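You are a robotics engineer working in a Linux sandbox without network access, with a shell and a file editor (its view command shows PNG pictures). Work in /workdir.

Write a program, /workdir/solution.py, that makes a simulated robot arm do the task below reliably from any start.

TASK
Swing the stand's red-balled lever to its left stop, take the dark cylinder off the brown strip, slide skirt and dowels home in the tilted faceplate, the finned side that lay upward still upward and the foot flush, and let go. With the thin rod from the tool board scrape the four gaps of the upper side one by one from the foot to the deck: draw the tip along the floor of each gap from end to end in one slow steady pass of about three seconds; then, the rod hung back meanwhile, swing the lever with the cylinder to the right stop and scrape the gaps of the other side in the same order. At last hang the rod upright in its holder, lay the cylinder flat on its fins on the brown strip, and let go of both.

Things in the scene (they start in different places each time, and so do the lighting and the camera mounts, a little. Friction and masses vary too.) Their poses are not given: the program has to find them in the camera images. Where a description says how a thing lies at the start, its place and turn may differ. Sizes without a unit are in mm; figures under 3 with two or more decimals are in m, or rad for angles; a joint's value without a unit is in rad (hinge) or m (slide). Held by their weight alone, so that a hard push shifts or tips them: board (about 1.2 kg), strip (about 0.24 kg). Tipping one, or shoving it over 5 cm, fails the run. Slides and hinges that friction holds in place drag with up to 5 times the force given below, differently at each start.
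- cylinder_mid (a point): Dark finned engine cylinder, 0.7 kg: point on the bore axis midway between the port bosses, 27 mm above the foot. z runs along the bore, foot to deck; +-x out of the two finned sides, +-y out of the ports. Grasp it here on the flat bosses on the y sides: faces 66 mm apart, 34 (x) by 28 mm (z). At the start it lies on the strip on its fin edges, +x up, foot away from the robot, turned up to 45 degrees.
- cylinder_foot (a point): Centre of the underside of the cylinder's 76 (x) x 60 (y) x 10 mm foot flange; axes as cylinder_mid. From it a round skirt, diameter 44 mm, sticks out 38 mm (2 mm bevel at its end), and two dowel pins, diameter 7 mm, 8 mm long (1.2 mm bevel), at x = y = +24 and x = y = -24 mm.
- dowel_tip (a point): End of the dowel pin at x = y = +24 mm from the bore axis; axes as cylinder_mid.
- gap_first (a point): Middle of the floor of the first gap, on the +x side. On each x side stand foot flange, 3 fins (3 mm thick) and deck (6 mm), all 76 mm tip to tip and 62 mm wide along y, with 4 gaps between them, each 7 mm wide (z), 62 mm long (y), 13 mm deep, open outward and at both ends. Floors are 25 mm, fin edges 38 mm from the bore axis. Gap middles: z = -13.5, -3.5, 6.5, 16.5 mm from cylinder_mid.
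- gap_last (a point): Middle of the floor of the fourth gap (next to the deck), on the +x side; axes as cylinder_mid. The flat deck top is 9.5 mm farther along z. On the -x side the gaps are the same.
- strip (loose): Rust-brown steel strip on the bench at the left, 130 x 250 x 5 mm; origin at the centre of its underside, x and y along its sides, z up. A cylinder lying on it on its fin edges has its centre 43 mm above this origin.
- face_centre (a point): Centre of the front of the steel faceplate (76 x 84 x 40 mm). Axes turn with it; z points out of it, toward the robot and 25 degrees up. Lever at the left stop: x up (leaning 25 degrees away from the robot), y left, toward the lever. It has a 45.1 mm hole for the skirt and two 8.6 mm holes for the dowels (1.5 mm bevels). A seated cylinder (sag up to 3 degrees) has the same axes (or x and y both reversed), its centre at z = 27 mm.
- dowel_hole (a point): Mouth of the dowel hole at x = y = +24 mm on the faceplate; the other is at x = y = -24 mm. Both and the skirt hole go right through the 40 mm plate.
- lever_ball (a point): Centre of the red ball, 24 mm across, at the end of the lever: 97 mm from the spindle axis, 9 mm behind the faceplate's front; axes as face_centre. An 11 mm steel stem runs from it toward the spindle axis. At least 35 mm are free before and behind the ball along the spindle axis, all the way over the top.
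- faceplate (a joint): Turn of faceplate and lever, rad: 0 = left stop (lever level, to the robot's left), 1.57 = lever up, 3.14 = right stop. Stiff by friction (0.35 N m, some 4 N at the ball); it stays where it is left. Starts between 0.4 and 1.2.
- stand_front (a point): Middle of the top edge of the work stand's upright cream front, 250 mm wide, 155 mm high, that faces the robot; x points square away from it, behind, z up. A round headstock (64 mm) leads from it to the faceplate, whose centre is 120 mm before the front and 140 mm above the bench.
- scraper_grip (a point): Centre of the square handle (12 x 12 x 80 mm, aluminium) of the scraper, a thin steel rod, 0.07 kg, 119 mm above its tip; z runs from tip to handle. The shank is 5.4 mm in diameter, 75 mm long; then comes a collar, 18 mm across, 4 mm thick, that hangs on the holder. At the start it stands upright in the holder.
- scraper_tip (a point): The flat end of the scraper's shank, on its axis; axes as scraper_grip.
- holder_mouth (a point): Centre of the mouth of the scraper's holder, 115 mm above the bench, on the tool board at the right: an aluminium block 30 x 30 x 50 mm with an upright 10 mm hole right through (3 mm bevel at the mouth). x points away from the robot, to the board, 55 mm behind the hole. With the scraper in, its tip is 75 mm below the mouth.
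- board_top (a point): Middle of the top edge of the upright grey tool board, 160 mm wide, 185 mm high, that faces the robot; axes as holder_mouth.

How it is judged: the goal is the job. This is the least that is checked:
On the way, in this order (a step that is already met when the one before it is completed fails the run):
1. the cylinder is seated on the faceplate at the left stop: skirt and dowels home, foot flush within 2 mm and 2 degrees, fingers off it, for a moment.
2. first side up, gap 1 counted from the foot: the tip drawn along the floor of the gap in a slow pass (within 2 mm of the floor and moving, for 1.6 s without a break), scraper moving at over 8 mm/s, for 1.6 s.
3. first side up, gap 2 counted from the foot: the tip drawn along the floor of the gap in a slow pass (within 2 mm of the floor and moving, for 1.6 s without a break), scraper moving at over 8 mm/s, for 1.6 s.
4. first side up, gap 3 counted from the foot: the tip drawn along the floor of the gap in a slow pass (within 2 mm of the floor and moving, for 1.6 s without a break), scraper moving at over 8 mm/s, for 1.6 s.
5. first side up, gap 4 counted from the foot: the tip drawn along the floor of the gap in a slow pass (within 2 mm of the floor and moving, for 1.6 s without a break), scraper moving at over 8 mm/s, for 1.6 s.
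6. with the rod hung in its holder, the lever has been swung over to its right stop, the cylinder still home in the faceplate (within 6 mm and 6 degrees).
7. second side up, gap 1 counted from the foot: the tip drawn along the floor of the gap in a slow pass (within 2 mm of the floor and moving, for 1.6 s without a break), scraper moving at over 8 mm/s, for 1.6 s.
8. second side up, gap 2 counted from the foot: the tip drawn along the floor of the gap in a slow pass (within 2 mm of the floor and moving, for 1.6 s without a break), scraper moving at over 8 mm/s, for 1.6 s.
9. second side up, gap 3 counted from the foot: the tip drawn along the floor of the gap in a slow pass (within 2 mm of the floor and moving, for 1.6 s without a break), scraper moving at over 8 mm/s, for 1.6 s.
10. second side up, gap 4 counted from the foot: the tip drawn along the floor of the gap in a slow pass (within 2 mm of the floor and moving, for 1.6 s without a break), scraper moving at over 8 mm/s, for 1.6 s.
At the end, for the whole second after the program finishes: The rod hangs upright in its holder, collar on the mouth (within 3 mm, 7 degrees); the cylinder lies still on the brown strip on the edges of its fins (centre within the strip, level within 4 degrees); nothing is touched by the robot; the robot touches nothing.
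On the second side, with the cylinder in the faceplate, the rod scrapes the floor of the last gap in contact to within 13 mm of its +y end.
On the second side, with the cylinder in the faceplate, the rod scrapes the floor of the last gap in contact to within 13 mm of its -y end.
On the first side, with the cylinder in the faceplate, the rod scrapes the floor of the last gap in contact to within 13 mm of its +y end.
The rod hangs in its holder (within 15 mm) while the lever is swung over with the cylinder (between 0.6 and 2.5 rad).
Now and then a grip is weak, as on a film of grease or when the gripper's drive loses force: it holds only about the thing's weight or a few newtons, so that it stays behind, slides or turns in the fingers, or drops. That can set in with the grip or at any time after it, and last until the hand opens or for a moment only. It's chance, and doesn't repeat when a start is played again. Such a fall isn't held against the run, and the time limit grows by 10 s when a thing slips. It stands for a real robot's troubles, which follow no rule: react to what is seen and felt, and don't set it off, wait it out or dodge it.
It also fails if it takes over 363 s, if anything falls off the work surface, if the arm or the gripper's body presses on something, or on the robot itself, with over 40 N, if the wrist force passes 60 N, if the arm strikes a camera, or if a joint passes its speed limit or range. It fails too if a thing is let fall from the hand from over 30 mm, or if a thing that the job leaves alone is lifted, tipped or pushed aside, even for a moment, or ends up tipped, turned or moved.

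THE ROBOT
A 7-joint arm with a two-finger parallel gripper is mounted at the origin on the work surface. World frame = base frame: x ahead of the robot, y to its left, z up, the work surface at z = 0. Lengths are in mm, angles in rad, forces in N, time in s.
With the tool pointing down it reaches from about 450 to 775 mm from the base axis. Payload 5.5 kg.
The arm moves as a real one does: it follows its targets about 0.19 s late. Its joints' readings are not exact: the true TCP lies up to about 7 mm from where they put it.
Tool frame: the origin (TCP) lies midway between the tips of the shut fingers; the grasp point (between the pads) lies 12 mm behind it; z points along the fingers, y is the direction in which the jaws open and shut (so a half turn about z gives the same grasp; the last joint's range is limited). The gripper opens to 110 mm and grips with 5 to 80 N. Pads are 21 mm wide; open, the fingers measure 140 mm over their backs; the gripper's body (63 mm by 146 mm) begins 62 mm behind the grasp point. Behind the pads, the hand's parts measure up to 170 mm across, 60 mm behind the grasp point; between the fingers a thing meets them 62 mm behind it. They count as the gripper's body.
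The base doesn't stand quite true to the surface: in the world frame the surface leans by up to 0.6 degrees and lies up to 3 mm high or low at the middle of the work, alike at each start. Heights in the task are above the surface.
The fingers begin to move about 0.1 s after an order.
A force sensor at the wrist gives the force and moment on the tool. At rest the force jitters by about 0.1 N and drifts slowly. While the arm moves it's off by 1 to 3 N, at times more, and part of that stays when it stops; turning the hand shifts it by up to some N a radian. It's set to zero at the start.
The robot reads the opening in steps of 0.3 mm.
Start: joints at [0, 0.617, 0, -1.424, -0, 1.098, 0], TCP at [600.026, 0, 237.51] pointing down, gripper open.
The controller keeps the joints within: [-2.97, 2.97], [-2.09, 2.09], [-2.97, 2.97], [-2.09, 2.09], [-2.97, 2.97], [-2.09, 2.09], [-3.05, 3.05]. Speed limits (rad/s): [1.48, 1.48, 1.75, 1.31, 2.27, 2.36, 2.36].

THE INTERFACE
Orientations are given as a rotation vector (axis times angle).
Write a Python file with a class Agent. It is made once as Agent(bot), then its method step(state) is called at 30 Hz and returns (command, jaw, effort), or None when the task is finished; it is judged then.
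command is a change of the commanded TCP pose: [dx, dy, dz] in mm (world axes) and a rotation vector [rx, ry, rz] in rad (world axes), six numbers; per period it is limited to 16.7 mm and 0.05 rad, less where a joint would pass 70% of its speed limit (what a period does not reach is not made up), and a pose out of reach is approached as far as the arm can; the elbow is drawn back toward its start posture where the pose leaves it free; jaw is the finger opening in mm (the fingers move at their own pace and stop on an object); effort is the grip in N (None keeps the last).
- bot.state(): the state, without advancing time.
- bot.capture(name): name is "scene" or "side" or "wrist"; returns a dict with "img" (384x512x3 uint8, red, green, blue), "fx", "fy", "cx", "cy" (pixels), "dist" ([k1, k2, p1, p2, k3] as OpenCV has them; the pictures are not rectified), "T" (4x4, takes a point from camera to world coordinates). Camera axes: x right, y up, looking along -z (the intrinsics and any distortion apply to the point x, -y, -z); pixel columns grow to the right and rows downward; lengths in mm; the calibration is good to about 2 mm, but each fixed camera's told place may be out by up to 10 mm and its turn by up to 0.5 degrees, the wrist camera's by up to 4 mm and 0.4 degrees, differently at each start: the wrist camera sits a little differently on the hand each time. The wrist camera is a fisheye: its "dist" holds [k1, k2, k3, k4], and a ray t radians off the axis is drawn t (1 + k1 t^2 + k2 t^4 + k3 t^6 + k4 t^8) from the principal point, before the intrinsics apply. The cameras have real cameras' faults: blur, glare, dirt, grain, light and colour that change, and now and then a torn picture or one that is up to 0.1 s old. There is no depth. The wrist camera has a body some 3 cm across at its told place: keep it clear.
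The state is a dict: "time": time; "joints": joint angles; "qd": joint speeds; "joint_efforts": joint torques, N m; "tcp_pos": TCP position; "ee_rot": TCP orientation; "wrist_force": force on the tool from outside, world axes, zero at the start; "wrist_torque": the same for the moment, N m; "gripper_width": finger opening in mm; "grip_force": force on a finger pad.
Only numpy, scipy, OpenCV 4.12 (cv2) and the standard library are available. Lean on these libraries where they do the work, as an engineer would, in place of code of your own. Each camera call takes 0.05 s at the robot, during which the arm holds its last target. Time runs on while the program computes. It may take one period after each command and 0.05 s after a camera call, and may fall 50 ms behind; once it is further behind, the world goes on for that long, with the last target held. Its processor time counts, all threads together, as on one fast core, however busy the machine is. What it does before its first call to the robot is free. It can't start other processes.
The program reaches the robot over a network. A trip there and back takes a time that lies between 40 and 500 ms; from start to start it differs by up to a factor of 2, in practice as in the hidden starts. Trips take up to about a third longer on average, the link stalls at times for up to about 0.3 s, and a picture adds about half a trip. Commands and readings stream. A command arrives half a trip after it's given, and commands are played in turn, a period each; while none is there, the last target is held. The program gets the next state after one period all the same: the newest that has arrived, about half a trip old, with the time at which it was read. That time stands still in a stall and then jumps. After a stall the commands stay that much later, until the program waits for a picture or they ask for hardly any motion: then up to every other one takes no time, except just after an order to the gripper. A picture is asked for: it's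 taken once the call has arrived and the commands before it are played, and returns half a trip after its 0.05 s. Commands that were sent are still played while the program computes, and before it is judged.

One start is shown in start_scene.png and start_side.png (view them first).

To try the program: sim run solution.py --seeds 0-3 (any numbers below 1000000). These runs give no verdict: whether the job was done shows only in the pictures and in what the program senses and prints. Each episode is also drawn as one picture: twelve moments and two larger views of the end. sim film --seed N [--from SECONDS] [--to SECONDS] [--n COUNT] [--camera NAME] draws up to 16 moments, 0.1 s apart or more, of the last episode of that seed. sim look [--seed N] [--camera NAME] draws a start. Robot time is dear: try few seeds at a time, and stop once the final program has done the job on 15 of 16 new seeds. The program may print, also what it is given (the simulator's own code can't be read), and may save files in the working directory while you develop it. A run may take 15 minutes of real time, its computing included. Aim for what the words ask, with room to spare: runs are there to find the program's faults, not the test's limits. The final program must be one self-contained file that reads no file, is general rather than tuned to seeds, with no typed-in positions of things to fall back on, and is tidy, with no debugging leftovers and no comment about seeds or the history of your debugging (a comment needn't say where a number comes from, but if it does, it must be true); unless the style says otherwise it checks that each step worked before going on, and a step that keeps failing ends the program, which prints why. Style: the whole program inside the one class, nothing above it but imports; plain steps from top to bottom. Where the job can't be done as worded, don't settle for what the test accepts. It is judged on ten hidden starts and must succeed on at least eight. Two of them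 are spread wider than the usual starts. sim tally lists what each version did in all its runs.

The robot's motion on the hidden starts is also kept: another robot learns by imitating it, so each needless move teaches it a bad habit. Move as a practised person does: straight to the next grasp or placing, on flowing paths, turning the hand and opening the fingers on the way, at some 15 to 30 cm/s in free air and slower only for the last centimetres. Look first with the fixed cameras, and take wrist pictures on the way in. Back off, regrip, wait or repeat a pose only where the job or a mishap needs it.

View /workdir/start_scene.png

View /workdir/start_side.png

```bash
cd /workdir; ls -la; sim --help; sim run --help; sim look --help; sim film --help; nproc; python3 -c "import numpy, scipy, cv2; print(numpy.__version__, scipy.__version__, cv2.__version__)"; pip list 2>/dev/null
```

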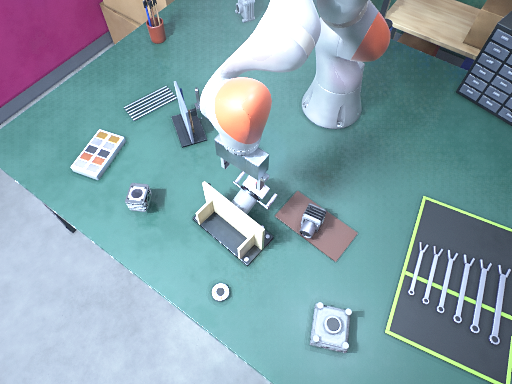

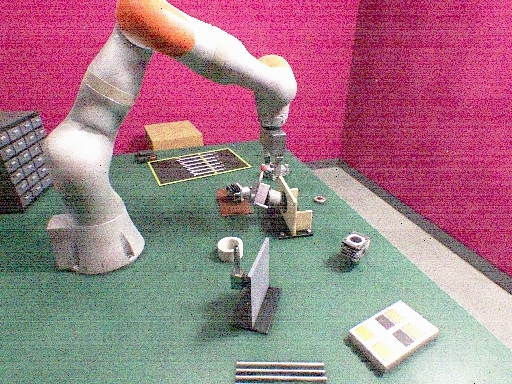

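```text
total 792
drwxr-xr-x  3 agent agent   4096 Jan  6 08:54 .
drwxr-xr-x 23 root  root    4096 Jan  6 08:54 ..
drwxr-xr-x  2 agent agent   4096 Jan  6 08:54 pics
-rw-r--r--  1 agent agent 289467 Jan  1  1970 start_scene.png
-rw-r--r--  1 agent agent 503990 Jan  1  1970 start_side.png
usage: sim [-h] {run,look,film,tally} ...

positional arguments:
  {run,look,film,tally}

options:
  -h, --help            show this help message and exit
usage: sim run [-h] [--seeds SEEDS] [--film] program

positional arguments:
  program

options:
  -h, --help     show this help message and exit
  --seeds SEEDS
  --film
usage: sim look [-h] [--seed SEED] [--camera CAMERA]

options:
  -h, --help       show this help message and exit
  --seed SEED
  --camera CAMERA
usage: sim film [-h] [--seed SEED] [--from START] [--to STOP] [--n N]
                [--camera CAMERA]

options:
  -h, --help       show this help message and exit
  --seed SEED
  --from START
  --to STOP
  --n N
  --camera CAMERA
4
2.3.5 1.16.1 4.12.0
```

```bash
cd /workdir; for s in 0 1 2; do for c in scene side wrist; do sim look --seed $s --camera $c; done; done; ls -la pics; sim tally
```

```text
picture: /workdir/pics/look_1.png
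picture: /workdir/pics/look_2.png
picture: /workdir/pics/look_3.png
picture: /workdir/pics/look_4.png
picture: /workdir/pics/look_5.png
picture: /workdir/pics/look_6.png
picture: /workdir/pics/look_7.png
picture: /workdir/pics/look_8.png
picture: /workdir/pics/look_9.png
total 2340
drwxr-xr-x 2 agent agent   4096 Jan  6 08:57 .
drwxr-xr-x 3 agent agent   4096 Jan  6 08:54 ..
-rw-r--r-- 1 agent agent 470860 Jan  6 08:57 look_1.png
-rw-r--r-- 1 agent agent 249090 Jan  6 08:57 look_2.png
-rw-r--r-- 1 agent agent 233734 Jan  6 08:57 look_3.png
-rw-r--r-- 1 agent agent 308009 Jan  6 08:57 look_4.png
-rw-r--r-- 1 agent agent 221317 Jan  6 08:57 look_5.png
-rw-r--r-- 1 agent agent 217028 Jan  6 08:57 look_6.png
-rw-r--r-- 1 agent agent 286560 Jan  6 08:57 look_7.png
-rw-r--r-- 1 agent agent 224347 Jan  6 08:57 look_8.png
-rw-r--r-- 1 agent agent 163425 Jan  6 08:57 look_9.png
no runs yet
```

```bash
cd /workdir; python3 -c "
import cv2,numpy as np
im=[cv2.imread(f'pics/look_{i}.png') for i in range(1,10)]
print([i.shape for i in im])
cv2.imwrite('m.png',np.vstack([np.hstack(im[i*3:i*3+3]) for i in range(3)]))"
```

View /workdir/m.png

```text
[(384, 512, 3), (384, 512, 3), (384, 512, 3), (384, 512, 3), (384, 512, 3), (384, 512, 3), (384, 512, 3), (384, 512, 3), (384, 512, 3)]
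```

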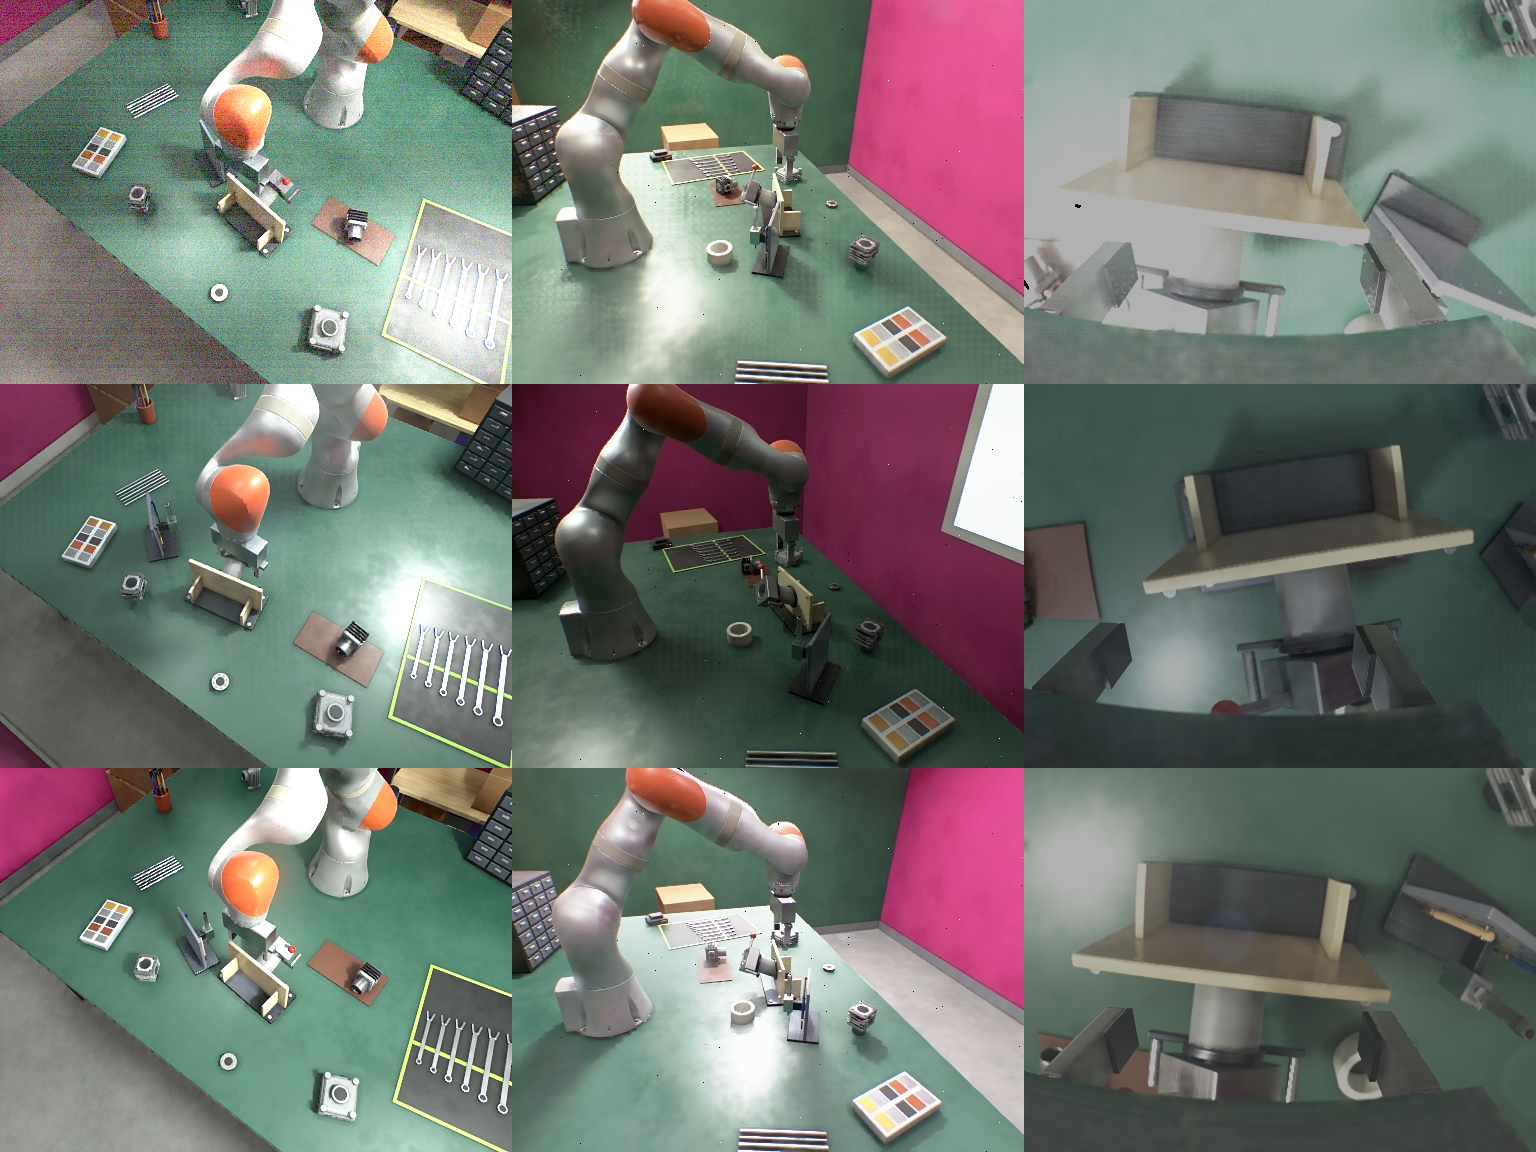

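```bash
mkdir -p /workdir/d; cd /workdir; cat > survey.py <<'E'
import numpy as np, pickle, time, os
from scipy.spatial.transform import Rotation as Rot
class Agent:
    def __init__(s,bot):
        s.bot=bot; s.g=s.run(); s.log=[]; s.pics=[]
    def step(s,st):
        s.st=st; s.log.append(st)
        try: return next(s.g)
        except StopIteration:
            pickle.dump((s.pics,s.log),open(f'/workdir/d/survey_{int(time.time()*1000)%10**9}_{os.getpid()}.pkl','wb')); return None
    def cap(s,n):
        c=s.bot.capture(n); c['name']=n; c['st']=s.bot.state(); s.pics.append(c); return c
    def move(s,p,R,T):
        p=np.array(p,float); n=int(T*30); p0=s.p; R0=s.R; w=(R*R0.inv()).as_rotvec(); u0=0
        for i in range(1,n+1):
            t=i/n; u=t**3*(10-15*t+6*t*t)
            yield (list((p-p0)*(u-u0))+list(w*(u-u0)),110,None); u0=u
        s.p=p; s.R=R
        for i in range(12): yield ([0]*6,110,None)
    def run(s):
        np.set_printoptions(precision=3,suppress=True)
        print(s.st); s.p=np.array(s.st['tcp_pos']); s.R=Rot.from_rotvec(s.st['ee_rot']); R0=s.R
        for n in ('scene','side','wrist'):
            c=s.cap(n); print(n,{k:v for k,v in c.items() if k not in('img','st')},c['st']['time'])
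        for p,r in [((450,0,260),(0,0,0)),((430,0,240),(0,-.45,0)),((450,280,200),(0,0,0)),((430,-200,300),(0,0,0))]:
            yield from s.move(p,Rot.from_rotvec(r)*R0,2)
            for n in ('wrist','scene','side'): c=s.cap(n)
            print(p,c['st'])
E
time sim run survey.py --seeds 0-2; ls d
```

```text
seed 0: ran (13.81 s)
  peaks (forces smoothed over 0.04 s; joint_speed as a share of its limit): {'wrist_N': 1.62, 'joint_speed': 0.47}
  printed:
    {'time': 0.0, 'joints': array([-0.   ,  0.617,  0.   , -1.424, -0.   ,  1.098,  0.   ]), 'qd': array([-0.003, -0.001, -0.003, -0.   ,  0.002,  0.005,  0.001]), 'joint_efforts': array([ -0.487, -60.305,  -0.728,  24.63 ,  -0.659,   0.012,   0.036]), 'tcp_pos': array([600.029,   0.001, 237.512]), 'ee_rot': array([0.  , 3.14, 0.  ]), 'wrist_force': array([0., 0., 0.]), 'wrist_torque': array([-0.003, -0.002, -0.004]), 'grip_force': 0.0, 'gripper_width': 110.664}
    scene {'fx': 391.672, 'fy': 391.672, 'cx': 253.02800000000002, 'cy': 173.652, 'dist': array([0., 0., 0., 0., 0.]), 'T': array([[  -0.587,   -0.692,    0.42 , 1041.106],
           [   0.809,   -0.512,    0.288,  345.235],
           [   0.015,    0.509,    0.861, 1232.813],
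           [   0.   ,    0.   ,    0.   ,    1.   ]]), 'name': 'scene'} 0.15
    side {'fx': 318.72, 'fy': 318.72, 'cx': 254.3, 'cy': 197.9, 'dist': array([0.037, 0.   , 0.   , 0.   , 0.   ]), 'T': array([[    0.969,     0.108,    -0.223,   272.508],
           [   -0.248,     0.439,    -0.864, -1023.444],
           [    0.005,     0.892,     0.452,   657.179],
           [    0.   ,     0.   ,     0.   ,     1.   ]]), 'name': 'side'} 0.35
    wrist {'fx': 335.44000000000005, 'fy': 335.20000000000005, 'cx': 255.5, 'cy': 191.5, 'dist': array([-0.012,  0.   ,  0.   ,  0.   ]), 'T': array([[ -0.001,   0.958,   0.288, 673.774],
           [ -1.   ,  -0.001,  -0.   , -18.637],
           [  0.   ,  -0.288,   0.958, 374.145],
           [  0.   ,   0.   ,   0.   ,   1.   ]]), 'name': 'wrist'} 0.5333
    (450, 0, 260) {'time': 3.5167, 'joints': array([-0.   ,  0.279, -0.   , -1.875, -0.   ,  0.986, -0.   ]), 'qd': array([ 0.   , -0.   ,  0.   ,  0.001,  0.   ,  0.   , -0.001]), 'joint_efforts': array([ -0.299, -40.097,  -0.481,  23.053,  -0.63 ,  -0.024,  -0.031]), 'tcp_pos': array([449.996,  -0.004, 260.001]), 'ee_rot': array([ 0.  ,  3.14, -0.  ]), 'wrist_force': array([ 0.002,  0.035, -0.168]), 'wrist_torque': array([-0.002,  0.002, -0.005]), 'grip_force': 0.0, 'gripper_width': 109.96799999999999}
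    (430, 0, 240) {'time': 6.4917, 'joints': array([ 0.   ,  0.15 ,  0.   , -2.092,  0.   ,  0.493, -0.   ]), 'qd': array([ 0.002,  0.002,  0.002,  0.002, -0.002, -0.002,  0.002]), 'joint_efforts': array([ -0.206, -32.243,  -0.306,   7.404,  -0.54 ,  -1.312,  -0.01 ]), 'tcp_pos': array([488.003,   0.001, 266.243]), 'ee_rot': array([-0.   ,  2.735,  0.   ]), 'wrist_force': array([ 0.093,  0.111, -0.   ]), 'wrist_torque': array([0.003, 0.596, 0.006]), 'grip_force': 0.0, 'gripper_width': 109.96799999999999}
    (450, 280, 200) {'time': 9.45, 'joints': array([ 0.445,  0.613,  0.073, -1.469, -0.022,  1.101,  0.516]), 'qd': array([ 0.001, -0.001,  0.001, -0.   ,  0.001,  0.001,  0.   ]), 'joint_efforts': array([ -0.362, -59.455,   0.554,  23.927,  -0.566,   0.172,  -0.032]), 'tcp_pos': array([506.938, 280.014, 225.361]), 'ee_rot': array([ 0.   , -3.096,  0.   ]), 'wrist_force': array([-0.072,  0.003, -0.093]), 'wrist_torque': array([-0.007, -0.056, -0.008]), 'grip_force': 0.0, 'gripper_width': 109.96799999999999}
    (430, -200, 300) {'time': 12.4583, 'joints': array([-0.312,  0.4  , -0.093, -1.525,  0.019,  1.26 , -0.404]), 'qd': array([ 0.001, -0.002,  0.001,  0.   , -0.002, -0.   ,  0.002]), 'joint_efforts': array([ -0.417, -49.653,  -1.618,  25.829,  -0.739,   0.139,  -0.014]), 'tcp_pos': array([ 486.945, -200.004,  325.36 ]), 'ee_rot': array([-0.   , -3.096, -0.   ]), 'wrist_force': array([-0.017,  0.228, -0.168]), 'wrist_torque': array([-0.   , -0.087,  0.004]), 'grip_force': 0.0, 'gripper_width': 109.96799999999999}
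seed 1: ran (14.82 s)
  peaks (forces smoothed over 0.04 s; joint_speed as a share of its limit): {'wrist_N': 1.62, 'joint_speed': 0.47}
  printed:
    {'time': 0.0, 'joints': array([ 0.   ,  0.617,  0.   , -1.424,  0.   ,  1.098, -0.   ]), 'qd': array([-0.002, -0.   ,  0.003,  0.003,  0.002,  0.002,  0.002]), 'joint_efforts': array([ -0.482, -60.266,  -0.709,  24.676,  -0.624,   0.027,   0.035]), 'tcp_pos': array([600.024,   0.001, 237.508]), 'ee_rot': array([-0.  ,  3.14,  0.  ]), 'wrist_force': array([0., 0., 0.]), 'wrist_torque': array([ 0.004, -0.01 ,  0.003]), 'grip_force': 0.0, 'gripper_width': 110.664}
    scene {'fx': 391.672, 'fy': 391.672, 'cx': 253.02800000000002, 'cy': 173.652, 'dist': array([0., 0., 0., 0., 0.]), 'T': array([[  -0.555,   -0.713,    0.429, 1045.688],
           [   0.832,   -0.483,    0.274,  325.306],
           [   0.012,    0.509,    0.861, 1190.464],
           [   0.   ,    0.   ,    0.   ,    1.   ]]), 'name': 'scene'} 0.1917
    side {'fx': 318.72, 'fy': 318.72, 'cx': 254.3, 'cy': 197.9, 'dist': array([0.037, 0.   , 0.   , 0.   , 0.   ]), 'T': array([[    0.964,     0.146,    -0.222,   272.166],
           [   -0.265,     0.444,    -0.856, -1009.642],
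           [   -0.026,     0.884,     0.466,   672.181],
           [    0.   ,     0.   ,     0.   ,     1.   ]]), 'name': 'side'} 0.4583
    wrist {'fx': 335.44000000000005, 'fy': 335.20000000000005, 'cx': 255.5, 'cy': 191.5, 'dist': array([-0.012,  0.   ,  0.   ,  0.   ]), 'T': array([[ -0.001,   0.958,   0.288, 673.775],
           [ -1.   ,  -0.001,  -0.   , -18.633],
           [  0.   ,  -0.288,   0.958, 374.142],
           [  0.   ,   0.   ,   0.   ,   1.   ]]), 'name': 'wrist'} 0.7167
    (450, 0, 260) {'time': 3.9083, 'joints': array([ 0.   ,  0.279,  0.   , -1.875,  0.   ,  0.986, -0.   ]), 'qd': array([-0.   , -0.001, -0.001, -0.004,  0.001, -0.001,  0.003]), 'joint_efforts': array([ -0.284, -40.117,  -0.484,  23.04 ,  -0.59 ,   0.05 ,   0.019]), 'tcp_pos': array([449.999,   0.002, 260.   ]), 'ee_rot': array([-0.  ,  3.14,  0.  ]), 'wrist_force': array([0.018, 0.148, 0.212]), 'wrist_torque': array([ 0.007,  0.001, -0.006]), 'grip_force': 0.0, 'gripper_width': 109.96799999999999}
    (430, 0, 240) {'time': 7.0917, 'joints': array([-0.   ,  0.15 ,  0.   , -2.092,  0.   ,  0.493, -0.   ]), 'qd': array([-0.003,  0.001, -0.   , -0.002, -0.002,  0.   , -0.001]), 'joint_efforts': array([ -0.211, -32.319,  -0.31 ,   7.384,  -0.586,  -1.364,  -0.022]), 'tcp_pos': array([488.002,  -0.001, 266.245]), 'ee_rot': array([-0.   ,  2.735,  0.   ]), 'wrist_force': array([-0.772,  0.131,  0.261]), 'wrist_torque': array([0.008, 0.599, 0.001]), 'grip_force': 0.0, 'gripper_width': 109.96799999999999}
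    (450, 280, 200) {'time': 10.275, 'joints': array([ 0.445,  0.613,  0.073, -1.469, -0.023,  1.101,  0.516]), 'qd': array([-0.   , -0.001, -0.003,  0.003,  0.   , -0.003, -0.002]), 'joint_efforts': array([ -0.378, -59.514,   0.5  ,  23.938,  -0.534,   0.159,   0.048]), 'tcp_pos': array([506.945, 280.002, 225.362]), 'ee_rot': array([-0.   , -3.096, -0.   ]), 'wrist_force': array([ 0.111,  0.073, -0.19 ]), 'wrist_torque': array([-0.003, -0.066, -0.004]), 'grip_force': 0.0, 'gripper_width': 109.96799999999999}
    (430, -200, 300) {'time': 13.4583, 'joints': array([-0.312,  0.4  , -0.093, -1.525,  0.019,  1.26 , -0.404]), 'qd': array([-0.001, -0.   , -0.001, -0.001, -0.002,  0.003, -0.002]), 'joint_efforts': array([ -0.388, -49.632,  -1.592,  25.792,  -0.707,   0.148,  -0.027]), 'tcp_pos': array([ 486.947, -200.005,  325.367]), 'ee_rot': array([ 0.   , -3.096,  0.   ]), 'wrist_force': array([0.217, 0.361, 0.127]), 'wrist_torque': array([-0.   , -0.068, -0.003]), 'grip_force': 0.0, 'gripper_width': 109.96799999999999}
seed 2: ran (13.89 s)
  peaks (forces smoothed over 0.04 s; joint_speed as a share of its limit): {'wrist_N': 1.62, 'joint_speed': 0.47}
  printed:
    {'time': 0.0, 'joints': array([ 0.   ,  0.617,  0.   , -1.424, -0.   ,  1.098,  0.   ]), 'qd': array([ 0.002,  0.001,  0.002, -0.002,  0.002,  0.001,  0.001]), 'joint_efforts': array([ -0.488, -60.302,  -0.767,  24.63 ,  -0.648,   0.014,  -0.006]), 'tcp_pos': array([600.025,   0.004, 237.509]), 'ee_rot': array([-0.  ,  3.14, -0.  ]), 'wrist_force': array([0., 0., 0.]), 'wrist_torque': array([ 0.001,  0.006, -0.003]), 'grip_force': 0.0, 'gripper_width': 110.664}
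    scene {'fx': 391.672, 'fy': 391.672, 'cx': 253.02800000000002, 'cy': 173.652, 'dist': array([0., 0., 0., 0., 0.]), 'T': array([[  -0.582,   -0.697,    0.419, 1059.158],
           [   0.813,   -0.496,    0.304,  354.751],
           [  -0.004,    0.518,    0.856, 1214.712],
           [   0.   ,    0.   ,    0.   ,    1.   ]]), 'name': 'scene'} 0.1417
    side {'fx': 318.72, 'fy': 318.72, 'cx': 254.3, 'cy': 197.9, 'dist': array([0.037, 0.   , 0.   , 0.   , 0.   ]), 'T': array([[    0.965,     0.116,    -0.237,   269.514],
           [   -0.263,     0.468,    -0.843, -1003.415],
           [    0.013,     0.876,     0.482,   694.688],
           [    0.   ,     0.   ,     0.   ,     1.   ]]), 'name': 'side'} 0.3417
    wrist {'fx': 335.44000000000005, 'fy': 335.20000000000005, 'cx': 255.5, 'cy': 191.5, 'dist': array([-0.012,  0.   ,  0.   ,  0.   ]), 'T': array([[ -0.001,   0.958,   0.288, 673.777],
           [ -1.   ,  -0.001,  -0.   , -18.629],
           [  0.   ,  -0.288,   0.958, 374.138],
           [  0.   ,   0.   ,   0.   ,   1.   ]]), 'name': 'wrist'} 0.55
    (450, 0, 260) {'time': 3.55, 'joints': array([-0.   ,  0.279,  0.   , -1.875,  0.   ,  0.986, -0.   ]), 'qd': array([ 0.002, -0.001, -0.001,  0.001,  0.001, -0.001, -0.003]), 'joint_efforts': array([ -0.276, -40.182,  -0.431,  23.054,  -0.641,   0.019,   0.029]), 'tcp_pos': array([450.   ,  -0.002, 260.001]), 'ee_rot': array([-0.  ,  3.14,  0.  ]), 'wrist_force': array([ 0.219, -0.206,  0.091]), 'wrist_torque': array([ 0.003,  0.007, -0.014]), 'grip_force': 0.0, 'gripper_width': 109.96799999999999}
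    (430, 0, 240) {'time': 6.5417, 'joints': array([-0.   ,  0.15 ,  0.   , -2.092,  0.   ,  0.493, -0.   ]), 'qd': array([-0.001,  0.003, -0.002,  0.001, -0.002, -0.   , -0.003]), 'joint_efforts': array([ -0.226, -32.328,  -0.353,   7.376,  -0.567,  -1.298,  -0.004]), 'tcp_pos': array([488.   ,  -0.005, 266.242]), 'ee_rot': array([0.   , 2.735, 0.   ]), 'wrist_force': array([-0.115, -0.137,  0.328]), 'wrist_torque': array([0.019, 0.583, 0.014]), 'grip_force': 0.0, 'gripper_width': 109.96799999999999}
    (450, 280, 200) {'time': 9.55, 'joints': array([ 0.445,  0.613,  0.073, -1.469, -0.022,  1.101,  0.516]), 'qd': array([-0.001, -0.001, -0.002,  0.001, -0.   ,  0.001, -0.001]), 'joint_efforts': array([ -0.399, -59.474,   0.504,  23.901,  -0.616,   0.144,   0.   ]), 'tcp_pos': array([506.939, 280.008, 225.363]), 'ee_rot': array([ 0.   , -3.096,  0.   ]), 'wrist_force': array([ 0.104, -0.107, -0.019]), 'wrist_torque': array([ 0.008, -0.075,  0.005]), 'grip_force': 0.0, 'gripper_width': 109.96799999999999}
    (430, -200, 300) {'time': 12.55, 'joints': array([-0.312,  0.4  , -0.093, -1.525,  0.019,  1.26 , -0.404]), 'qd': array([-0.001,  0.001, -0.002, -0.   ,  0.001, -0.001,  0.001]), 'joint_efforts': array([ -0.339, -49.561,  -1.622,  25.836,  -0.748,   0.145,   0.001]), 'tcp_pos': array([ 486.946, -200.005,  325.362]), 'ee_rot': array([-0.   , -3.096, -0.   ]), 'wrist_force': array([ 0.168, -0.211, -0.024]), 'wrist_torque': array([-0.002, -0.069, -0.006]), 'grip_force': 0.0, 'gripper_width': 109.96799999999999}
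seed 0 drawn, picture: /workdir/pics/film_3_0.png
seed 1 drawn, picture: /workdir/pics/film_3_1.png
seed 2 drawn, picture: /workdir/pics/film_3_2.png
3 run
survey_225909746_1396.pkl
survey_225909787_1398.pkl
survey_225910628_1397.pkl

real	0m14.716s
user	0m0.015s
sys	0m0.018s
```

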